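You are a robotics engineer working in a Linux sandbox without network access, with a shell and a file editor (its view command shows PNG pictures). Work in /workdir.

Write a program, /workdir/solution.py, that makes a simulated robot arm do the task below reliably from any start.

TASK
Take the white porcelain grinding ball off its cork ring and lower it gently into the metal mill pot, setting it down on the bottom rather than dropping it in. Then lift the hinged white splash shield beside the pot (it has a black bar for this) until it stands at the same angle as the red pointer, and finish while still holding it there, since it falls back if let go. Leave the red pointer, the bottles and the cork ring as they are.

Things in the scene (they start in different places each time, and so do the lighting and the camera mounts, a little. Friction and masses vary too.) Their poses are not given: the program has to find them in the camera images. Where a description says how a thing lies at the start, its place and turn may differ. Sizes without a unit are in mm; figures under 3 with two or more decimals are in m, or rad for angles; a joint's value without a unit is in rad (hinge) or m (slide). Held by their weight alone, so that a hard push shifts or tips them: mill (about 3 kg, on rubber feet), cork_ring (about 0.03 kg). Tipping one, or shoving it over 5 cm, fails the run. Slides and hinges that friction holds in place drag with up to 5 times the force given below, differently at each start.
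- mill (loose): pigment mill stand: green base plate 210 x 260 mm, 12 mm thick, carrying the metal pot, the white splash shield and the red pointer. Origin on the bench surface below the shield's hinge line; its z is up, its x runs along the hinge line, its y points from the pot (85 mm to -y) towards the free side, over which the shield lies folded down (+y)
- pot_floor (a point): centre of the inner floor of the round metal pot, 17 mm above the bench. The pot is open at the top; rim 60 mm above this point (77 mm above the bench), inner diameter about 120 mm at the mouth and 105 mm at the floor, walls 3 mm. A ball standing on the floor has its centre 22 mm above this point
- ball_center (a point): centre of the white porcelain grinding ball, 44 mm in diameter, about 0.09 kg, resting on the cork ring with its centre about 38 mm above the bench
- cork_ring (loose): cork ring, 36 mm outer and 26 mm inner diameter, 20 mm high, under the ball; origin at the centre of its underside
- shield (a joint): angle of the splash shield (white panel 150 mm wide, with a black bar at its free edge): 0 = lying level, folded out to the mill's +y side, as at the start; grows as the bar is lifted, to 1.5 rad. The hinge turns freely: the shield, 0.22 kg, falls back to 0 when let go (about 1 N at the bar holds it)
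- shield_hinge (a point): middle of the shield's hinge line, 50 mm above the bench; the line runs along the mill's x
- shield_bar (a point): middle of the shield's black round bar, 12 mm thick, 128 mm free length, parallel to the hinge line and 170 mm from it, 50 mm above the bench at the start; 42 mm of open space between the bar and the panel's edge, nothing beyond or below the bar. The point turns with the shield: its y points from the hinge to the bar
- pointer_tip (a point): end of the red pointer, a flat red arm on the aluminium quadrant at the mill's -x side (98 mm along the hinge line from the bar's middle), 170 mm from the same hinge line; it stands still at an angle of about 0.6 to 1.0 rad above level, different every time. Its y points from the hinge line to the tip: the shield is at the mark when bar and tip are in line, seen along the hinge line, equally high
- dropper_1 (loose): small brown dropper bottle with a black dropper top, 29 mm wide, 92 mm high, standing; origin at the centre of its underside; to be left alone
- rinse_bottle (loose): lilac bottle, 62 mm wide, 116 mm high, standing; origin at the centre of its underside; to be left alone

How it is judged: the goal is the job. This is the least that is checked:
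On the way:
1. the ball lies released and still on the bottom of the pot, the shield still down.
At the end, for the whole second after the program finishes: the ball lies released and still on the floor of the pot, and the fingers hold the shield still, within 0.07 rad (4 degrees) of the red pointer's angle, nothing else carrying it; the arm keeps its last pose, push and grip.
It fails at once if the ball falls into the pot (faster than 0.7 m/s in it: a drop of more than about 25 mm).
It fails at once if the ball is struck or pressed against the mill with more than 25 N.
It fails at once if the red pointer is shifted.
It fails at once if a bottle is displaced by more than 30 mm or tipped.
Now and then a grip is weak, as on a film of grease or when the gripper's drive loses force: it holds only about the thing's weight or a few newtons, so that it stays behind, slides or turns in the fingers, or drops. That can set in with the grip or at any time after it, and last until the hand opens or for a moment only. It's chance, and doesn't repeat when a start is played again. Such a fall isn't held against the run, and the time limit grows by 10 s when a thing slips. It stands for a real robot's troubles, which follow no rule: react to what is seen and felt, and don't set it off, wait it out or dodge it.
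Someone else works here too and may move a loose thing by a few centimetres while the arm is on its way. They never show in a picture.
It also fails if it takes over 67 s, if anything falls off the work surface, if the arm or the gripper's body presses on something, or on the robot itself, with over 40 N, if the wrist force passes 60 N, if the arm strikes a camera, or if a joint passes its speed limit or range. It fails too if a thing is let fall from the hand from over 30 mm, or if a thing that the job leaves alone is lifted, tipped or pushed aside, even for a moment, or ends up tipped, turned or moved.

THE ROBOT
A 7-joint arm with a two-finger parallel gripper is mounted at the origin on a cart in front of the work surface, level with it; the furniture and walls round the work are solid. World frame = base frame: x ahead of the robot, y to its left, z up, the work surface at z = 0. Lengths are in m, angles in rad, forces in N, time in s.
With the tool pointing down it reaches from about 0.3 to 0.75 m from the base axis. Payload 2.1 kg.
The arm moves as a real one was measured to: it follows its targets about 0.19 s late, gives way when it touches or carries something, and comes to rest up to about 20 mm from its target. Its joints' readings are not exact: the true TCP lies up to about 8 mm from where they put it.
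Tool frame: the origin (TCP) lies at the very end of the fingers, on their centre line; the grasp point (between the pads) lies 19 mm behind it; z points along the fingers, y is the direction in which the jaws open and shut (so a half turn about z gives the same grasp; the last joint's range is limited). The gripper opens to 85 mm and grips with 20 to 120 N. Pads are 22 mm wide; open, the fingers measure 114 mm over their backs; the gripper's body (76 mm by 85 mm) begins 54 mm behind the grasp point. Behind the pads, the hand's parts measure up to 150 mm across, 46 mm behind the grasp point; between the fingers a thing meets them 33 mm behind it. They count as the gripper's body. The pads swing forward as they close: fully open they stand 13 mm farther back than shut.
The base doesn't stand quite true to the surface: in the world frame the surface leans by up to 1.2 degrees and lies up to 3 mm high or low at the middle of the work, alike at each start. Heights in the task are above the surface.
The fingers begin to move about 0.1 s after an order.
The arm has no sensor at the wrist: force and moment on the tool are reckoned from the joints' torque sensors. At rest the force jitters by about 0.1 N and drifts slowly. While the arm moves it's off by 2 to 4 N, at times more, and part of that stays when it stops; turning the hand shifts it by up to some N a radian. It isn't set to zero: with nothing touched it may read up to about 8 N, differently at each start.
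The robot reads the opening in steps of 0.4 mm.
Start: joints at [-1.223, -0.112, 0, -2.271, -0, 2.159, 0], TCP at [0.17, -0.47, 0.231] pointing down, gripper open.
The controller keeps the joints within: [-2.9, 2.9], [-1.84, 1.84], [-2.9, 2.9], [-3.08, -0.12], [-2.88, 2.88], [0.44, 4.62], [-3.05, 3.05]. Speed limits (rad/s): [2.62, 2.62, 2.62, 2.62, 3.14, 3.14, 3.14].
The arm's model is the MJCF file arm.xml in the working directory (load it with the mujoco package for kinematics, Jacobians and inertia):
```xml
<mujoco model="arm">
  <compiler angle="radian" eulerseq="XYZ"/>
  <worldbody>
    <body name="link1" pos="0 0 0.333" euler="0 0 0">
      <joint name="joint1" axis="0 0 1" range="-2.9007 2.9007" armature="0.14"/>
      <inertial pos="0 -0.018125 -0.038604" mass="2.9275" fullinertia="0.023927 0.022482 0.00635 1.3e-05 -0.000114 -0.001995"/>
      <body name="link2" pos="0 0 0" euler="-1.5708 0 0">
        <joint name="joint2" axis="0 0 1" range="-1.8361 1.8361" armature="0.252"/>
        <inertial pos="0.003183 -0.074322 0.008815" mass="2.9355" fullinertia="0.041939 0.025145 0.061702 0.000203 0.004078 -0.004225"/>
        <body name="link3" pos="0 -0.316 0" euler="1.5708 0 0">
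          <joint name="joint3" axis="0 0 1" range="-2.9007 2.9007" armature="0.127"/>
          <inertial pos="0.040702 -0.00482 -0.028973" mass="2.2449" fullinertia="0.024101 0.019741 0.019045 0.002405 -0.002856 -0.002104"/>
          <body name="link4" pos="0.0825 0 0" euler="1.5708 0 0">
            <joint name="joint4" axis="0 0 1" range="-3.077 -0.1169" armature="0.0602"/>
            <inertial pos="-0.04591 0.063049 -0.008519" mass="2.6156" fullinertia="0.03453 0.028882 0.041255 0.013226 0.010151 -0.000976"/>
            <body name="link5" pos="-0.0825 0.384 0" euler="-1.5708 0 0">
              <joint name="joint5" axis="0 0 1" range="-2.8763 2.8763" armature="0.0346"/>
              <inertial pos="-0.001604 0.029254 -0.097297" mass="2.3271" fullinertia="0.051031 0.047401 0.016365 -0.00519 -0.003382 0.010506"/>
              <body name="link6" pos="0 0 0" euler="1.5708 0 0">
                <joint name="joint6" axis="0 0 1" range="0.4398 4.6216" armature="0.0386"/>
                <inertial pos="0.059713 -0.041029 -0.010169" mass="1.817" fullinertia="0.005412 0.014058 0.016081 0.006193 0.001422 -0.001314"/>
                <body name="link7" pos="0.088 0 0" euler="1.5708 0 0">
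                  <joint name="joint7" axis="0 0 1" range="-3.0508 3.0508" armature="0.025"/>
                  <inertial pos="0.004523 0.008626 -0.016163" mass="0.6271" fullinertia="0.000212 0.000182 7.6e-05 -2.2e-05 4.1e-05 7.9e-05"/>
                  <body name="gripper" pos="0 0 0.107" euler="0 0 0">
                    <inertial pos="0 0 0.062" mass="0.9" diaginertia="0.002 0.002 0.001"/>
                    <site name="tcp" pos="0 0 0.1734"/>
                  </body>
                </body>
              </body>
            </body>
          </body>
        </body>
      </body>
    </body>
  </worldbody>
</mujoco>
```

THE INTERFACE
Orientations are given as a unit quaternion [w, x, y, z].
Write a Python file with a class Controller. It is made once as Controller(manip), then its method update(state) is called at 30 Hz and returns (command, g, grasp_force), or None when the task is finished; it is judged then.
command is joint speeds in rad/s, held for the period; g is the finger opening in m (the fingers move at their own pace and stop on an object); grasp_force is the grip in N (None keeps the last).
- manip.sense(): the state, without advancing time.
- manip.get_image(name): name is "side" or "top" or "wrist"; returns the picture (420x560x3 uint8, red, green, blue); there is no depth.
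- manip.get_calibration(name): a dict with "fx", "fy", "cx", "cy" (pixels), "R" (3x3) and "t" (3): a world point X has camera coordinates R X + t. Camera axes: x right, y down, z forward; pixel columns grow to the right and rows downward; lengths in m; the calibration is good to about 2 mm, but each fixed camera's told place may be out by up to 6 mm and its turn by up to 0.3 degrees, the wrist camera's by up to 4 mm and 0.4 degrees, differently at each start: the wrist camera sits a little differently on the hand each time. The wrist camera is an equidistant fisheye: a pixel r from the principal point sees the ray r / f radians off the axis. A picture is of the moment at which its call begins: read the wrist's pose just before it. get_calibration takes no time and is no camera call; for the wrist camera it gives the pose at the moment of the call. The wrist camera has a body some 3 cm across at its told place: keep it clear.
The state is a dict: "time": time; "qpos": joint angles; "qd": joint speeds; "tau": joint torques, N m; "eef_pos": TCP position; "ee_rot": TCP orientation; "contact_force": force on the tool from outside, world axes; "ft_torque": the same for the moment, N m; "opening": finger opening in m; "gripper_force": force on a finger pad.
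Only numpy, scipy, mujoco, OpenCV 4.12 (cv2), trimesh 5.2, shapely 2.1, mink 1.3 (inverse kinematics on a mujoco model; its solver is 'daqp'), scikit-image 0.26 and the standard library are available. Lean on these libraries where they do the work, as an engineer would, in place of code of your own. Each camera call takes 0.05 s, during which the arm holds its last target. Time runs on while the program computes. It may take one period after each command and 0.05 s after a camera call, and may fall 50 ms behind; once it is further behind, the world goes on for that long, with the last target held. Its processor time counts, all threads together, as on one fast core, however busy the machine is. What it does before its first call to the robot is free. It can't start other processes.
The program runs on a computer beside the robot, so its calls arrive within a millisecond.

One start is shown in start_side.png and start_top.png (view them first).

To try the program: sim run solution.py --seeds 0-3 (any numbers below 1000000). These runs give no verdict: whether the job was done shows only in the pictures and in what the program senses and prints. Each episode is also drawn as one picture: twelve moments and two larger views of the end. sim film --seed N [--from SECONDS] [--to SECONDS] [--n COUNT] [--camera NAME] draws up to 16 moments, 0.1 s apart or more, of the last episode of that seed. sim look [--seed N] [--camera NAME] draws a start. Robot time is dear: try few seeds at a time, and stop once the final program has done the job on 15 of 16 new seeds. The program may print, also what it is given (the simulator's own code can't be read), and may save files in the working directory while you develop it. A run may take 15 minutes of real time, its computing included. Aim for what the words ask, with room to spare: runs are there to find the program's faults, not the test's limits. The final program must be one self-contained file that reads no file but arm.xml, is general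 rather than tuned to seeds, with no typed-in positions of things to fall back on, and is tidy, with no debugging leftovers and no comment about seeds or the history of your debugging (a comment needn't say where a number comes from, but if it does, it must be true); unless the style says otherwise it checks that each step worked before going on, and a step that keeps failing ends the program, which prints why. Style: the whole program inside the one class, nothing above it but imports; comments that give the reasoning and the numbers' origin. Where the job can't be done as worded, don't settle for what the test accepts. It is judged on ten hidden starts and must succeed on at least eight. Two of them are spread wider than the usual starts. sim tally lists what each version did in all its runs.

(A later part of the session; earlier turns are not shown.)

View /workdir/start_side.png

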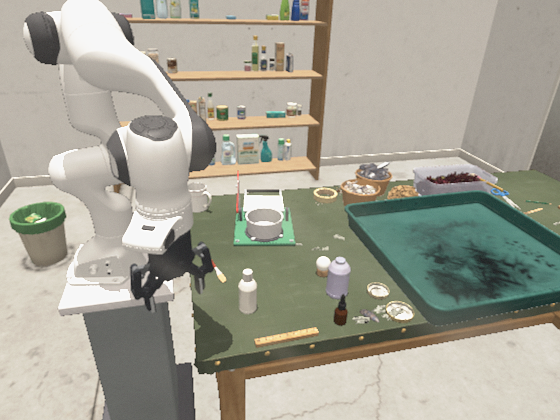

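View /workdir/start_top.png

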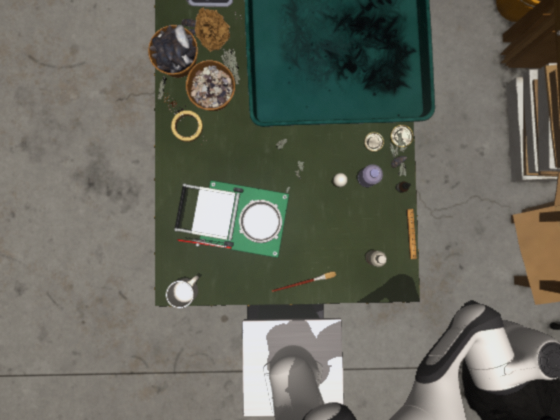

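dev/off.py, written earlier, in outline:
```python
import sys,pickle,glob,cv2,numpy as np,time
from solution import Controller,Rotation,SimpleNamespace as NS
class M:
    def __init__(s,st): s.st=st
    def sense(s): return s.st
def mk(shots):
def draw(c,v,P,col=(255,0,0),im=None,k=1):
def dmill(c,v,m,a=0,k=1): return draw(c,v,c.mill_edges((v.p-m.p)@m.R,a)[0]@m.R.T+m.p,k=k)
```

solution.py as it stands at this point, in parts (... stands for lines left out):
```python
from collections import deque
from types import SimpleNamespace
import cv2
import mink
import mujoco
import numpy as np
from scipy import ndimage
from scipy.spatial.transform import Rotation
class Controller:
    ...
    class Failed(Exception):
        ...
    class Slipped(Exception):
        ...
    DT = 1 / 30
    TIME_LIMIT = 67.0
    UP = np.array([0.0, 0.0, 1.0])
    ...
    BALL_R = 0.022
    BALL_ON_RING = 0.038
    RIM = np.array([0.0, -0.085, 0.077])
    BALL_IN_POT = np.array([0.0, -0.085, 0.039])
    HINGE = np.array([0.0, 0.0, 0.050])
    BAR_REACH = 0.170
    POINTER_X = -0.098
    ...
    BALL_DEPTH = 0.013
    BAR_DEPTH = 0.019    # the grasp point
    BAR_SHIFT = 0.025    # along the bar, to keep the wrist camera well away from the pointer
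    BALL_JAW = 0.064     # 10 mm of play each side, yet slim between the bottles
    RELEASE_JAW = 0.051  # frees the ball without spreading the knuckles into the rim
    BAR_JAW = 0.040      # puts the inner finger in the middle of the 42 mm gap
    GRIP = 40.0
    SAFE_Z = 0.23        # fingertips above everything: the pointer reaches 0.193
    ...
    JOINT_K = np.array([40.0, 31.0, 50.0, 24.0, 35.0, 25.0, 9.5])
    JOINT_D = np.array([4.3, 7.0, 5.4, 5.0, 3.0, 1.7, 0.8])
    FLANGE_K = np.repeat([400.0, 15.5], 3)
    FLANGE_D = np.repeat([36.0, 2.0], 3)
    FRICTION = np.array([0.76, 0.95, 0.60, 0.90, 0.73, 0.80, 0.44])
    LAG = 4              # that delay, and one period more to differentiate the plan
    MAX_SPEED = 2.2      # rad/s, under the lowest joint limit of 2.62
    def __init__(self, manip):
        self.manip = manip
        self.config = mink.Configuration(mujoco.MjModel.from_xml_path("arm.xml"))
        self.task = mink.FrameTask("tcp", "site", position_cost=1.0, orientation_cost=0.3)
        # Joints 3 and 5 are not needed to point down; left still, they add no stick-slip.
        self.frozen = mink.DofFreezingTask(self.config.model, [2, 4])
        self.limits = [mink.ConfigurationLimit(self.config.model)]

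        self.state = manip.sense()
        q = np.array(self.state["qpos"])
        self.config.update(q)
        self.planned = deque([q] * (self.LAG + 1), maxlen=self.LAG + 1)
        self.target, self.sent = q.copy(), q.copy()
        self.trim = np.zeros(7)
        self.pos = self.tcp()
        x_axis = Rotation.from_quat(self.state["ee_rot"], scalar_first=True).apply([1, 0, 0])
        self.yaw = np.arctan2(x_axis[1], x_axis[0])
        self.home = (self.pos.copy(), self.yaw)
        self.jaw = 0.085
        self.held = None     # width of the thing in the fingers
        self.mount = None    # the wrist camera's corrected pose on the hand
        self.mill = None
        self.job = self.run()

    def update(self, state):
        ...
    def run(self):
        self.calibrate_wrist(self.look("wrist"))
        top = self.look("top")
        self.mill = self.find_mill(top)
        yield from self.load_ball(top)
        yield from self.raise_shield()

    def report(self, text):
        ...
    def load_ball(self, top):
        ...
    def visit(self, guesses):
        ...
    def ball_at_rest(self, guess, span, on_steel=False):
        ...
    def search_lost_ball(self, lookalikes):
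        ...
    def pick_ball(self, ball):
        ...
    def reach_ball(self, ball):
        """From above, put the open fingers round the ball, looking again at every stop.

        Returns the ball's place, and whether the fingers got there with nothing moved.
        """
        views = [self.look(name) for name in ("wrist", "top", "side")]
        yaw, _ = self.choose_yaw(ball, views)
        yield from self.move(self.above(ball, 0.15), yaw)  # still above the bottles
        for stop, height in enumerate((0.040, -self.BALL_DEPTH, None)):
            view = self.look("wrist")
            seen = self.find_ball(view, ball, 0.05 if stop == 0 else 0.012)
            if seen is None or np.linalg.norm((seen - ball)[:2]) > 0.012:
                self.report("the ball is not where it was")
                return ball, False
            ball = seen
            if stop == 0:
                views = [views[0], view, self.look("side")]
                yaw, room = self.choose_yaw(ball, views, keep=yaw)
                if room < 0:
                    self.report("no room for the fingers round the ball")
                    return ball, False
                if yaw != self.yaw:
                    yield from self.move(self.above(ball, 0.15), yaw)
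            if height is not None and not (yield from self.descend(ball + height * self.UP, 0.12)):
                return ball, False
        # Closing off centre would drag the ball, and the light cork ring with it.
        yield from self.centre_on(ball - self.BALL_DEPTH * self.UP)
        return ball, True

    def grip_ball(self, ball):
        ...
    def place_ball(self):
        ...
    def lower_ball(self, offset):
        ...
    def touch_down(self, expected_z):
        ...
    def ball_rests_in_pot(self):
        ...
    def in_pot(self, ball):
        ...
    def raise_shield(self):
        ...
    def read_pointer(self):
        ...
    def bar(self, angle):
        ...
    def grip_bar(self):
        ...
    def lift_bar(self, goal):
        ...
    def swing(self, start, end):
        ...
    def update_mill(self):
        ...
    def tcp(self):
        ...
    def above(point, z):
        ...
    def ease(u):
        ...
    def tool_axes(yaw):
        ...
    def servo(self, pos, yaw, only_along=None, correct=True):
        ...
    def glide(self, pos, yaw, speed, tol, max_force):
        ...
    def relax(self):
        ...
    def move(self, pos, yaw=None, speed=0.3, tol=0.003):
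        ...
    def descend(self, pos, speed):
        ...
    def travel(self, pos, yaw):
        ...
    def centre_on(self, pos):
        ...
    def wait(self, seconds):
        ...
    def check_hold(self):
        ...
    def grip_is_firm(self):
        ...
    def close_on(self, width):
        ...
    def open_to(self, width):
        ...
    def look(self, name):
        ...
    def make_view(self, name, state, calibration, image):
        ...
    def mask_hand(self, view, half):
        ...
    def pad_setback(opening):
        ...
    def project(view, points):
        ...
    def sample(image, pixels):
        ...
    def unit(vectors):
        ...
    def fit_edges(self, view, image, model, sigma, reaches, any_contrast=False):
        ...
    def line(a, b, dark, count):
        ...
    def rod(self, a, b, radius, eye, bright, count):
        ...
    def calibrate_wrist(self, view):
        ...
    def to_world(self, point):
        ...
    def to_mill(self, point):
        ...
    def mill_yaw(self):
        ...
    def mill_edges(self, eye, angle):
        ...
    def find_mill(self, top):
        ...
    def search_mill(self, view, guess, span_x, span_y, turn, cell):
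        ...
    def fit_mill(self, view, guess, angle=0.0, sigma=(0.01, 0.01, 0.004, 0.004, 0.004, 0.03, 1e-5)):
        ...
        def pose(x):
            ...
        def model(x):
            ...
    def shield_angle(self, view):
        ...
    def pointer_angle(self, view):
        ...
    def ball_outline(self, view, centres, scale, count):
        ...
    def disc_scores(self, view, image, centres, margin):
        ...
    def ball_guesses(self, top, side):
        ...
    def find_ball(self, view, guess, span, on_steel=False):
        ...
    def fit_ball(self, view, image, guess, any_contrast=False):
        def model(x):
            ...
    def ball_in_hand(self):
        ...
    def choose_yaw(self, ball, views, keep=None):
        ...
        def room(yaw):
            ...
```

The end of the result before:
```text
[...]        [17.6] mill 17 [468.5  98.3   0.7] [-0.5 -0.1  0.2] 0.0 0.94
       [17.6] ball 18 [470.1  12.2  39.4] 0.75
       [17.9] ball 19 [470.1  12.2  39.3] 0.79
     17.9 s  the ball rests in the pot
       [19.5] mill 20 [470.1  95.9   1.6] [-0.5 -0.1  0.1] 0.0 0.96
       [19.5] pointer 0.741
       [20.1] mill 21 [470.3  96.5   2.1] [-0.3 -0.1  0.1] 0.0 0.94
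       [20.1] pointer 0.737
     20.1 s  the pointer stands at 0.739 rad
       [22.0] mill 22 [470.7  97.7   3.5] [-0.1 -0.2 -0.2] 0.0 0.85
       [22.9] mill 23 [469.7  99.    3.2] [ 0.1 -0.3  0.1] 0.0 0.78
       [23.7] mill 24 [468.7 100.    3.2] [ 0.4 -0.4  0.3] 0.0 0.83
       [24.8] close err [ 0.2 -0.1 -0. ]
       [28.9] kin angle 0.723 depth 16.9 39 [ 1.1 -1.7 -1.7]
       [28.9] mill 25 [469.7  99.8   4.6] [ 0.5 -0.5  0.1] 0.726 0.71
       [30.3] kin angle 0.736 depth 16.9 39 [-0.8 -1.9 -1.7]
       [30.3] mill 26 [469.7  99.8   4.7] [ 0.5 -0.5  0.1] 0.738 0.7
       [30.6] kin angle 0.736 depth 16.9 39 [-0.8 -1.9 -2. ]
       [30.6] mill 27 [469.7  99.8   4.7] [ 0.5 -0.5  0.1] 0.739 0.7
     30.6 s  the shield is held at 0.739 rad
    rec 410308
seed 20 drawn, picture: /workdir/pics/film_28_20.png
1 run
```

```bash
cd /workdir; cat > dev/t4.py <<'E'
from off import *
o=[]
for id in sys.argv[1:]:
    log,shots,calls=pickle.load(open(f'dev/rec/{id}.pkl','rb'));c=mk(shots);Y=[k for k in calls if k[0]=='yaw']
    a=[];b=[]
    for k in (Y[0][1][0],Y[1][1][1],Y[0][1][1],Y[0][1][2]):
        v=c.make_view(*shots[k]);im=shots[k][3][...,::-1].copy();r,g,bl=np.moveaxis(v.rgb,-1,0);f=(g>1.02*r)&(g>1.16*bl)&(v.clear>0);m=im.copy();m[f]=(0,255,0)
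        if not v.fisheye:
            x,y=c.project(v,Y[0][2]).astype(int);im,m=[cv2.resize(i[y-52:y+53,x-70:x+70],(560,420)) for i in (im,m)]
        a.append(im);b.append(m)
    o+=a+b
tile([cv2.resize(i,None,fx=.75,fy=.75) for i in o],4)
E
python dev/t4.py 485983 379195
```

View /workdir/dev/m.png

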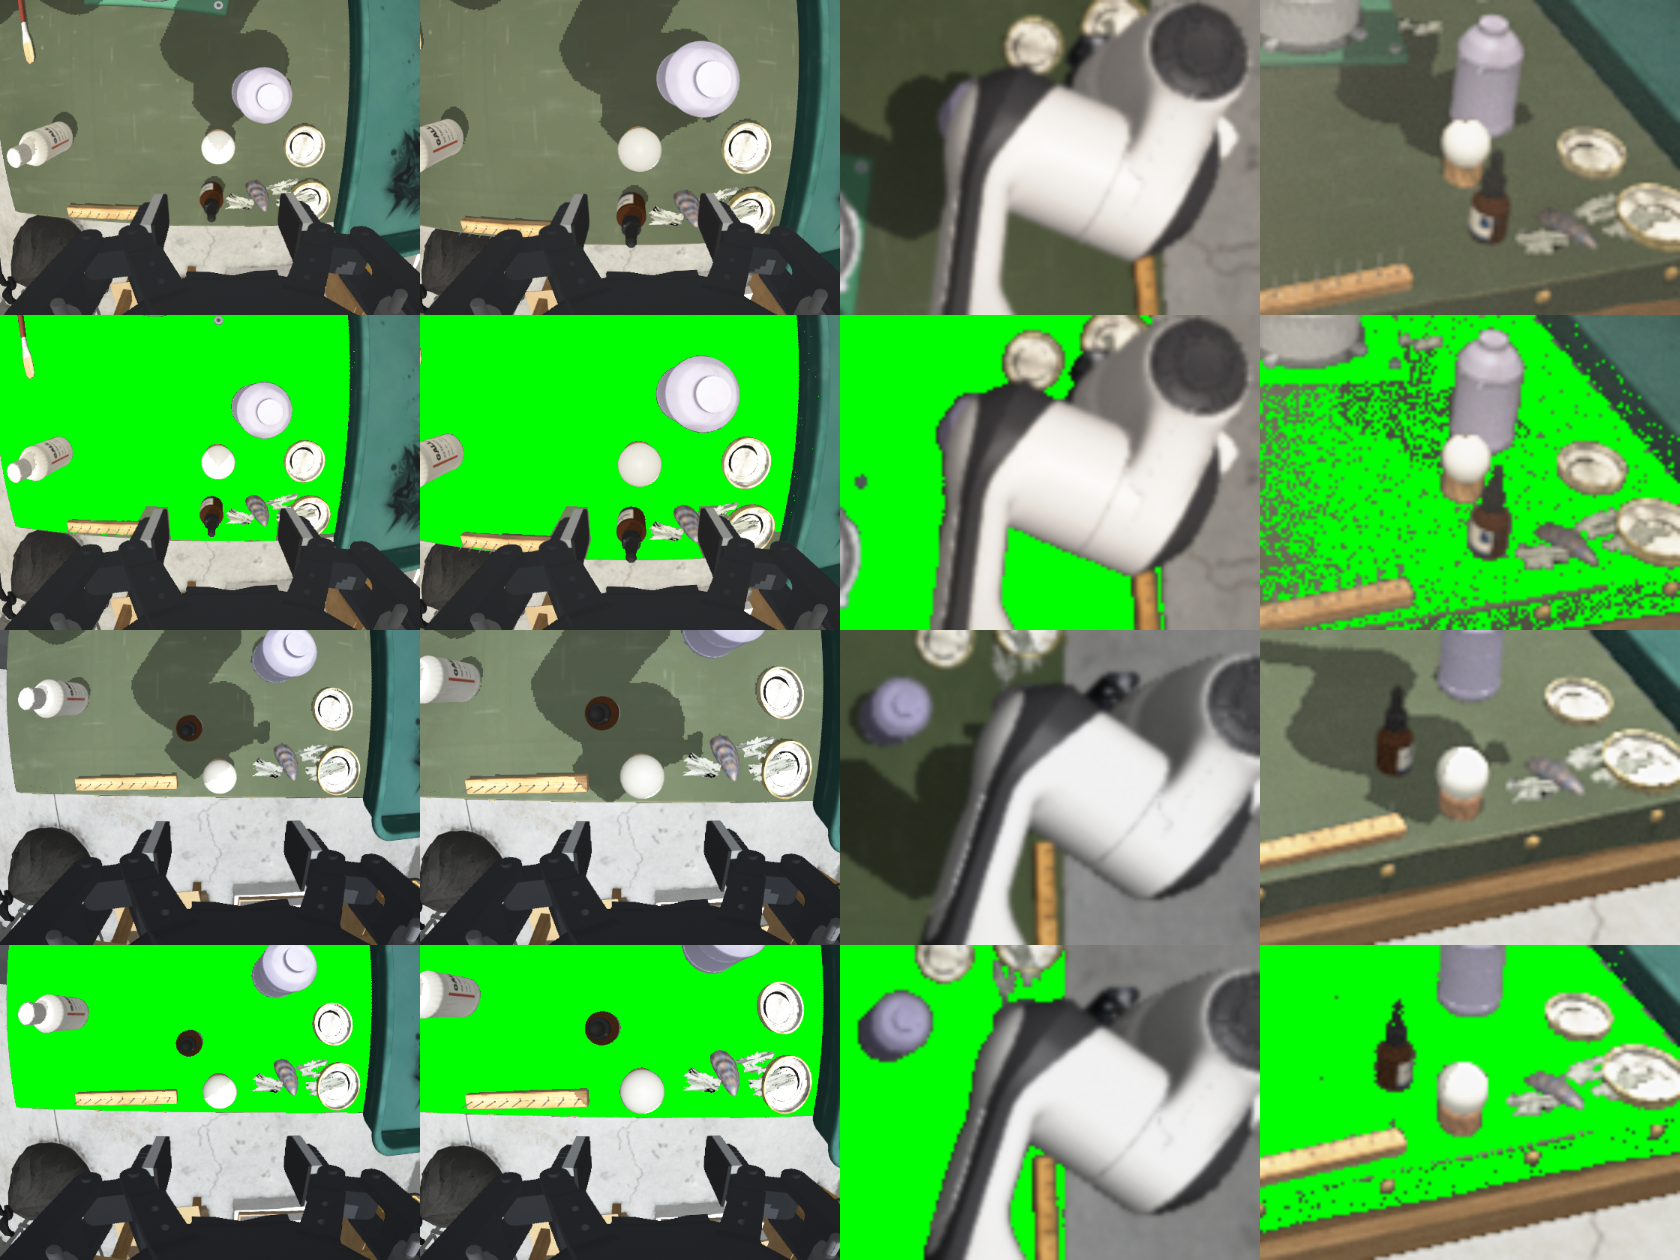

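```bash
cd /workdir; python - <<'E'
s=open('solution.py').read()
def R(a,b):
    global s
    assert s.count(a)==1,(s.count(a),a)
    s=s.replace(a,b)
def B(a,b,new):
    global s
    i=s.index(a);j=s.index(b,i) if b else len(s);s=s[:i]+new+s[j:]
B('        views = [self.look(name) for name in ("wrist", "top", "side")]',"        for stop, height",'''        # Pictures from both sides and from above tell tall things from flat ones.
        views = [self.look("wrist")]
        across = self.unit(self.above(ball, 0.0)) * 0.11
        for shift in (across, -across):
            if 0.27 < np.hypot(*(ball + shift)[:2]) < 0.74:
                yield from self.move(self.above(ball + shift, self.SAFE_Z), speed=0.45, tol=0.01)
                views.append(self.look("wrist"))
        yaw, _ = self.choose_yaw(ball, views + [self.look("side")])
        yield from self.move(self.above(ball, 0.15), yaw)  # still above the bottles
''')
R('''                views = [views[0], view, self.look("side")]
                yaw, room = self.choose_yaw(ball, views, keep=yaw)''','''                yaw, room = self.choose_yaw(ball, views + [view, self.look("side")], keep=yaw)''')
open('solution.py','w').write(s)
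E
cat solution.py dev/wrap.py > dev/dbg2.py; cat >> dev/dbg2.py <<'E'
    def choose_yaw(s,b,vs,**k):
        r=Base.choose_yaw(s,b,vs,**k);s.calls.append(('yaw',[v.k for v in vs],b,r))
        if k: raise s.Failed('probe end')
        return r
E
sim run dev/dbg2.py --seeds 1,6,10,12,15,18 | grep -E "seed.*ran|rec"
```

```text
seed 1: ran (8.6 s, 0.25 s of it while the program computed)
    rec 597266
seed 6: ran (8.35 s, 0.2 s of it while the program computed)
    rec 343194
seed 10: ran (6.26 s, 0.23 s of it while the program computed)
    rec 485983
seed 12: ran (5.82 s, 0.12 s of it while the program computed)
    rec 379195
seed 15: ran (6.34 s, 0.17 s of it while the program computed)
    rec 678514
seed 18: ran (7.42 s, 0.23 s of it while the program computed)
    rec 754960
```

```bash
cd /workdir; python - <<'E'
s=open('solution.py').read()
def R(a,b):
    global s
    assert s.count(a)==1,(s.count(a),a)
    s=s.replace(a,b)
def B(a,b,new):
    global s
    i=s.index(a);j=s.index(b,i) if b else len(s);s=s[:i]+new+s[j:]
B("    def choose_yaw",None,'''    # ------------------------------------------------------------------ room round the ball

    @staticmethod
    def green(view):
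        """Where the picture shows the bench or the mill's plate, lit or in shade."""
        red, green, blue = cv2.split(cv2.GaussianBlur(view.rgb, (0, 0), 1.0))
        return ((green > red) & (green > 1.13 * blue) & (view.clear > 0)).astype(np.uint8)

    def find_bench(self, top):
        """The top picture's view, with the bench marked: the hull of its largest green patch."""
        contours, _ = cv2.findContours(self.green(top), cv2.RETR_EXTERNAL, cv2.CHAIN_APPROX_SIMPLE)
        hull = cv2.convexHull(max(contours, key=cv2.contourArea))
        top.on_bench = cv2.erode(cv2.fillConvexPoly(np.zeros_like(top.white), hull, 1.0), np.ones((5, 5)))
        return top

    def obstacles(self, ball, views):
        """The tops of the things round the ball, as points measured from its centre.

        A thing stands on the bench and reaches up until some camera sees green through it.
        """
        x, y, z = np.mgrid[-0.12:0.121:0.004, -0.12:0.121:0.004, 0.012:0.13:0.008]
        grid = np.stack([x, y, z], -1) + self.above(ball, 0.0)
        solid = np.hypot(x, y) > 0.030  # not the ball itself
        solid &= self.sample(self.bench.on_bench, self.project(self.bench, grid[:, :, 0]))[..., None] > 0.5
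        for view in views:
            # The side camera's pose is only good to 3 pixels or so.
            free = cv2.erode(self.green(view), np.ones((3, 3) if view.fisheye else (7, 7)))
            solid &= self.sample(free, self.project(view, grid.reshape(len(x), -1, 3))).reshape(x.shape) == 0
        layers = ndimage.grey_opening(np.cumprod(solid, axis=2).sum(2), size=3)
        i, j = np.nonzero(layers)
        return grid[i, j, layers[i, j] - 1] - ball

    def choose_yaw(self, ball, views, keep=None):
        """The yaw that leaves the hand most room round the ball, and that room.

        The yaw `keep` is kept as long as it has room.
        """
        tops = self.obstacles(ball, views)
        # Half sizes of pads, knuckles and body, and the height above the ball where each begins.
        half = self.BALL_JAW / 2
        parts = ((0.011, half + 0.015, -0.012), (0.020, half + 0.033, 0.022), (0.038, half + 0.033, 0.060))

        def room(yaw):
            x, y = np.abs(tops @ self.tool_axes(yaw)[:, :2]).T
            gaps = [np.max([x - dx, y - dy, z - tops[:, 2]], axis=0) for dx, dy, z in parts]
            return np.min(gaps, initial=0.025)

        if keep is not None and room(keep) > 0.008:
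            return keep, room(keep)
        yaws = np.radians(np.arange(-150, 31, 7.5))
        yaws = yaws[np.abs(np.arctan2(ball[1], ball[0]) - yaws) < 2.7]  # the last joint's range
        best = max(yaws, key=lambda yaw: room(yaw) - 0.002 * abs(yaw - self.yaw))
        return best, room(best)
''')
R("        self.mill = self.find_mill(top)\n","        self.bench, self.mill = self.find_bench(top), self.find_mill(top)\n")
R("        self.mill = None\n","        self.bench = self.mill = None\n")
open('solution.py','w').write(s)
E
cat > dev/t5.py <<'E'
from off import *
o=[]
for id in sys.argv[1:]:
    log,shots,calls=pickle.load(open(f'dev/rec/{id}.pkl','rb'));c=mk(shots);Y=[k for k in calls if k[0]=='yaw'];c.bench=c.find_bench(c.make_view(*shots[1]));c.yaw=-np.pi/2
    b=Y[0][2];V=[c.make_view(*shots[k]) for k in Y[0][1]]
    x,y=np.mgrid[.12:-.12:300j,.12:-.12:300j];o.append(c.sample(V[0].rgb,c.project(V[0],np.dstack([x,y,0*x])+b))[...,::-1].astype(np.uint8).copy())
    for vs in (V,V[:-1],[V[0],V[-1]]):
        T=c.obstacles(b,vs);im=np.zeros((300,300,3),np.uint8)
        for p in T: cv2.circle(im,(int(150-p[1]*1250),int(150-p[0]*1250)),3,cv2.applyColorMap(np.uint8([[(p[2]+b[2])*1900]]),cv2.COLORMAP_JET)[0,0].tolist(),-1)
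        yaw,r=c.choose_yaw(b,vs)
        for dx,dy in ((.02,.065),(.038,.065)):
            P=np.array([[dx,dy,0],[dx,-dy,0],[-dx,-dy,0],[-dx,dy,0]])@c.tool_axes(yaw).T;cv2.polylines(im,[(150-P[:,1::-1]*1250).astype(np.int32)],True,(255,255,255))
        cv2.putText(im,f'{len(vs)} {np.degrees(yaw):.0f} {r*1e3:.0f}',(5,20),0,.6,(255,255,255));o.append(im)
tile([cv2.resize(i,(240,240)) for i in o],8)
E
python dev/t5.py 597266 343194 485983 379195 678514 754960
```

View /workdir/dev/m.png

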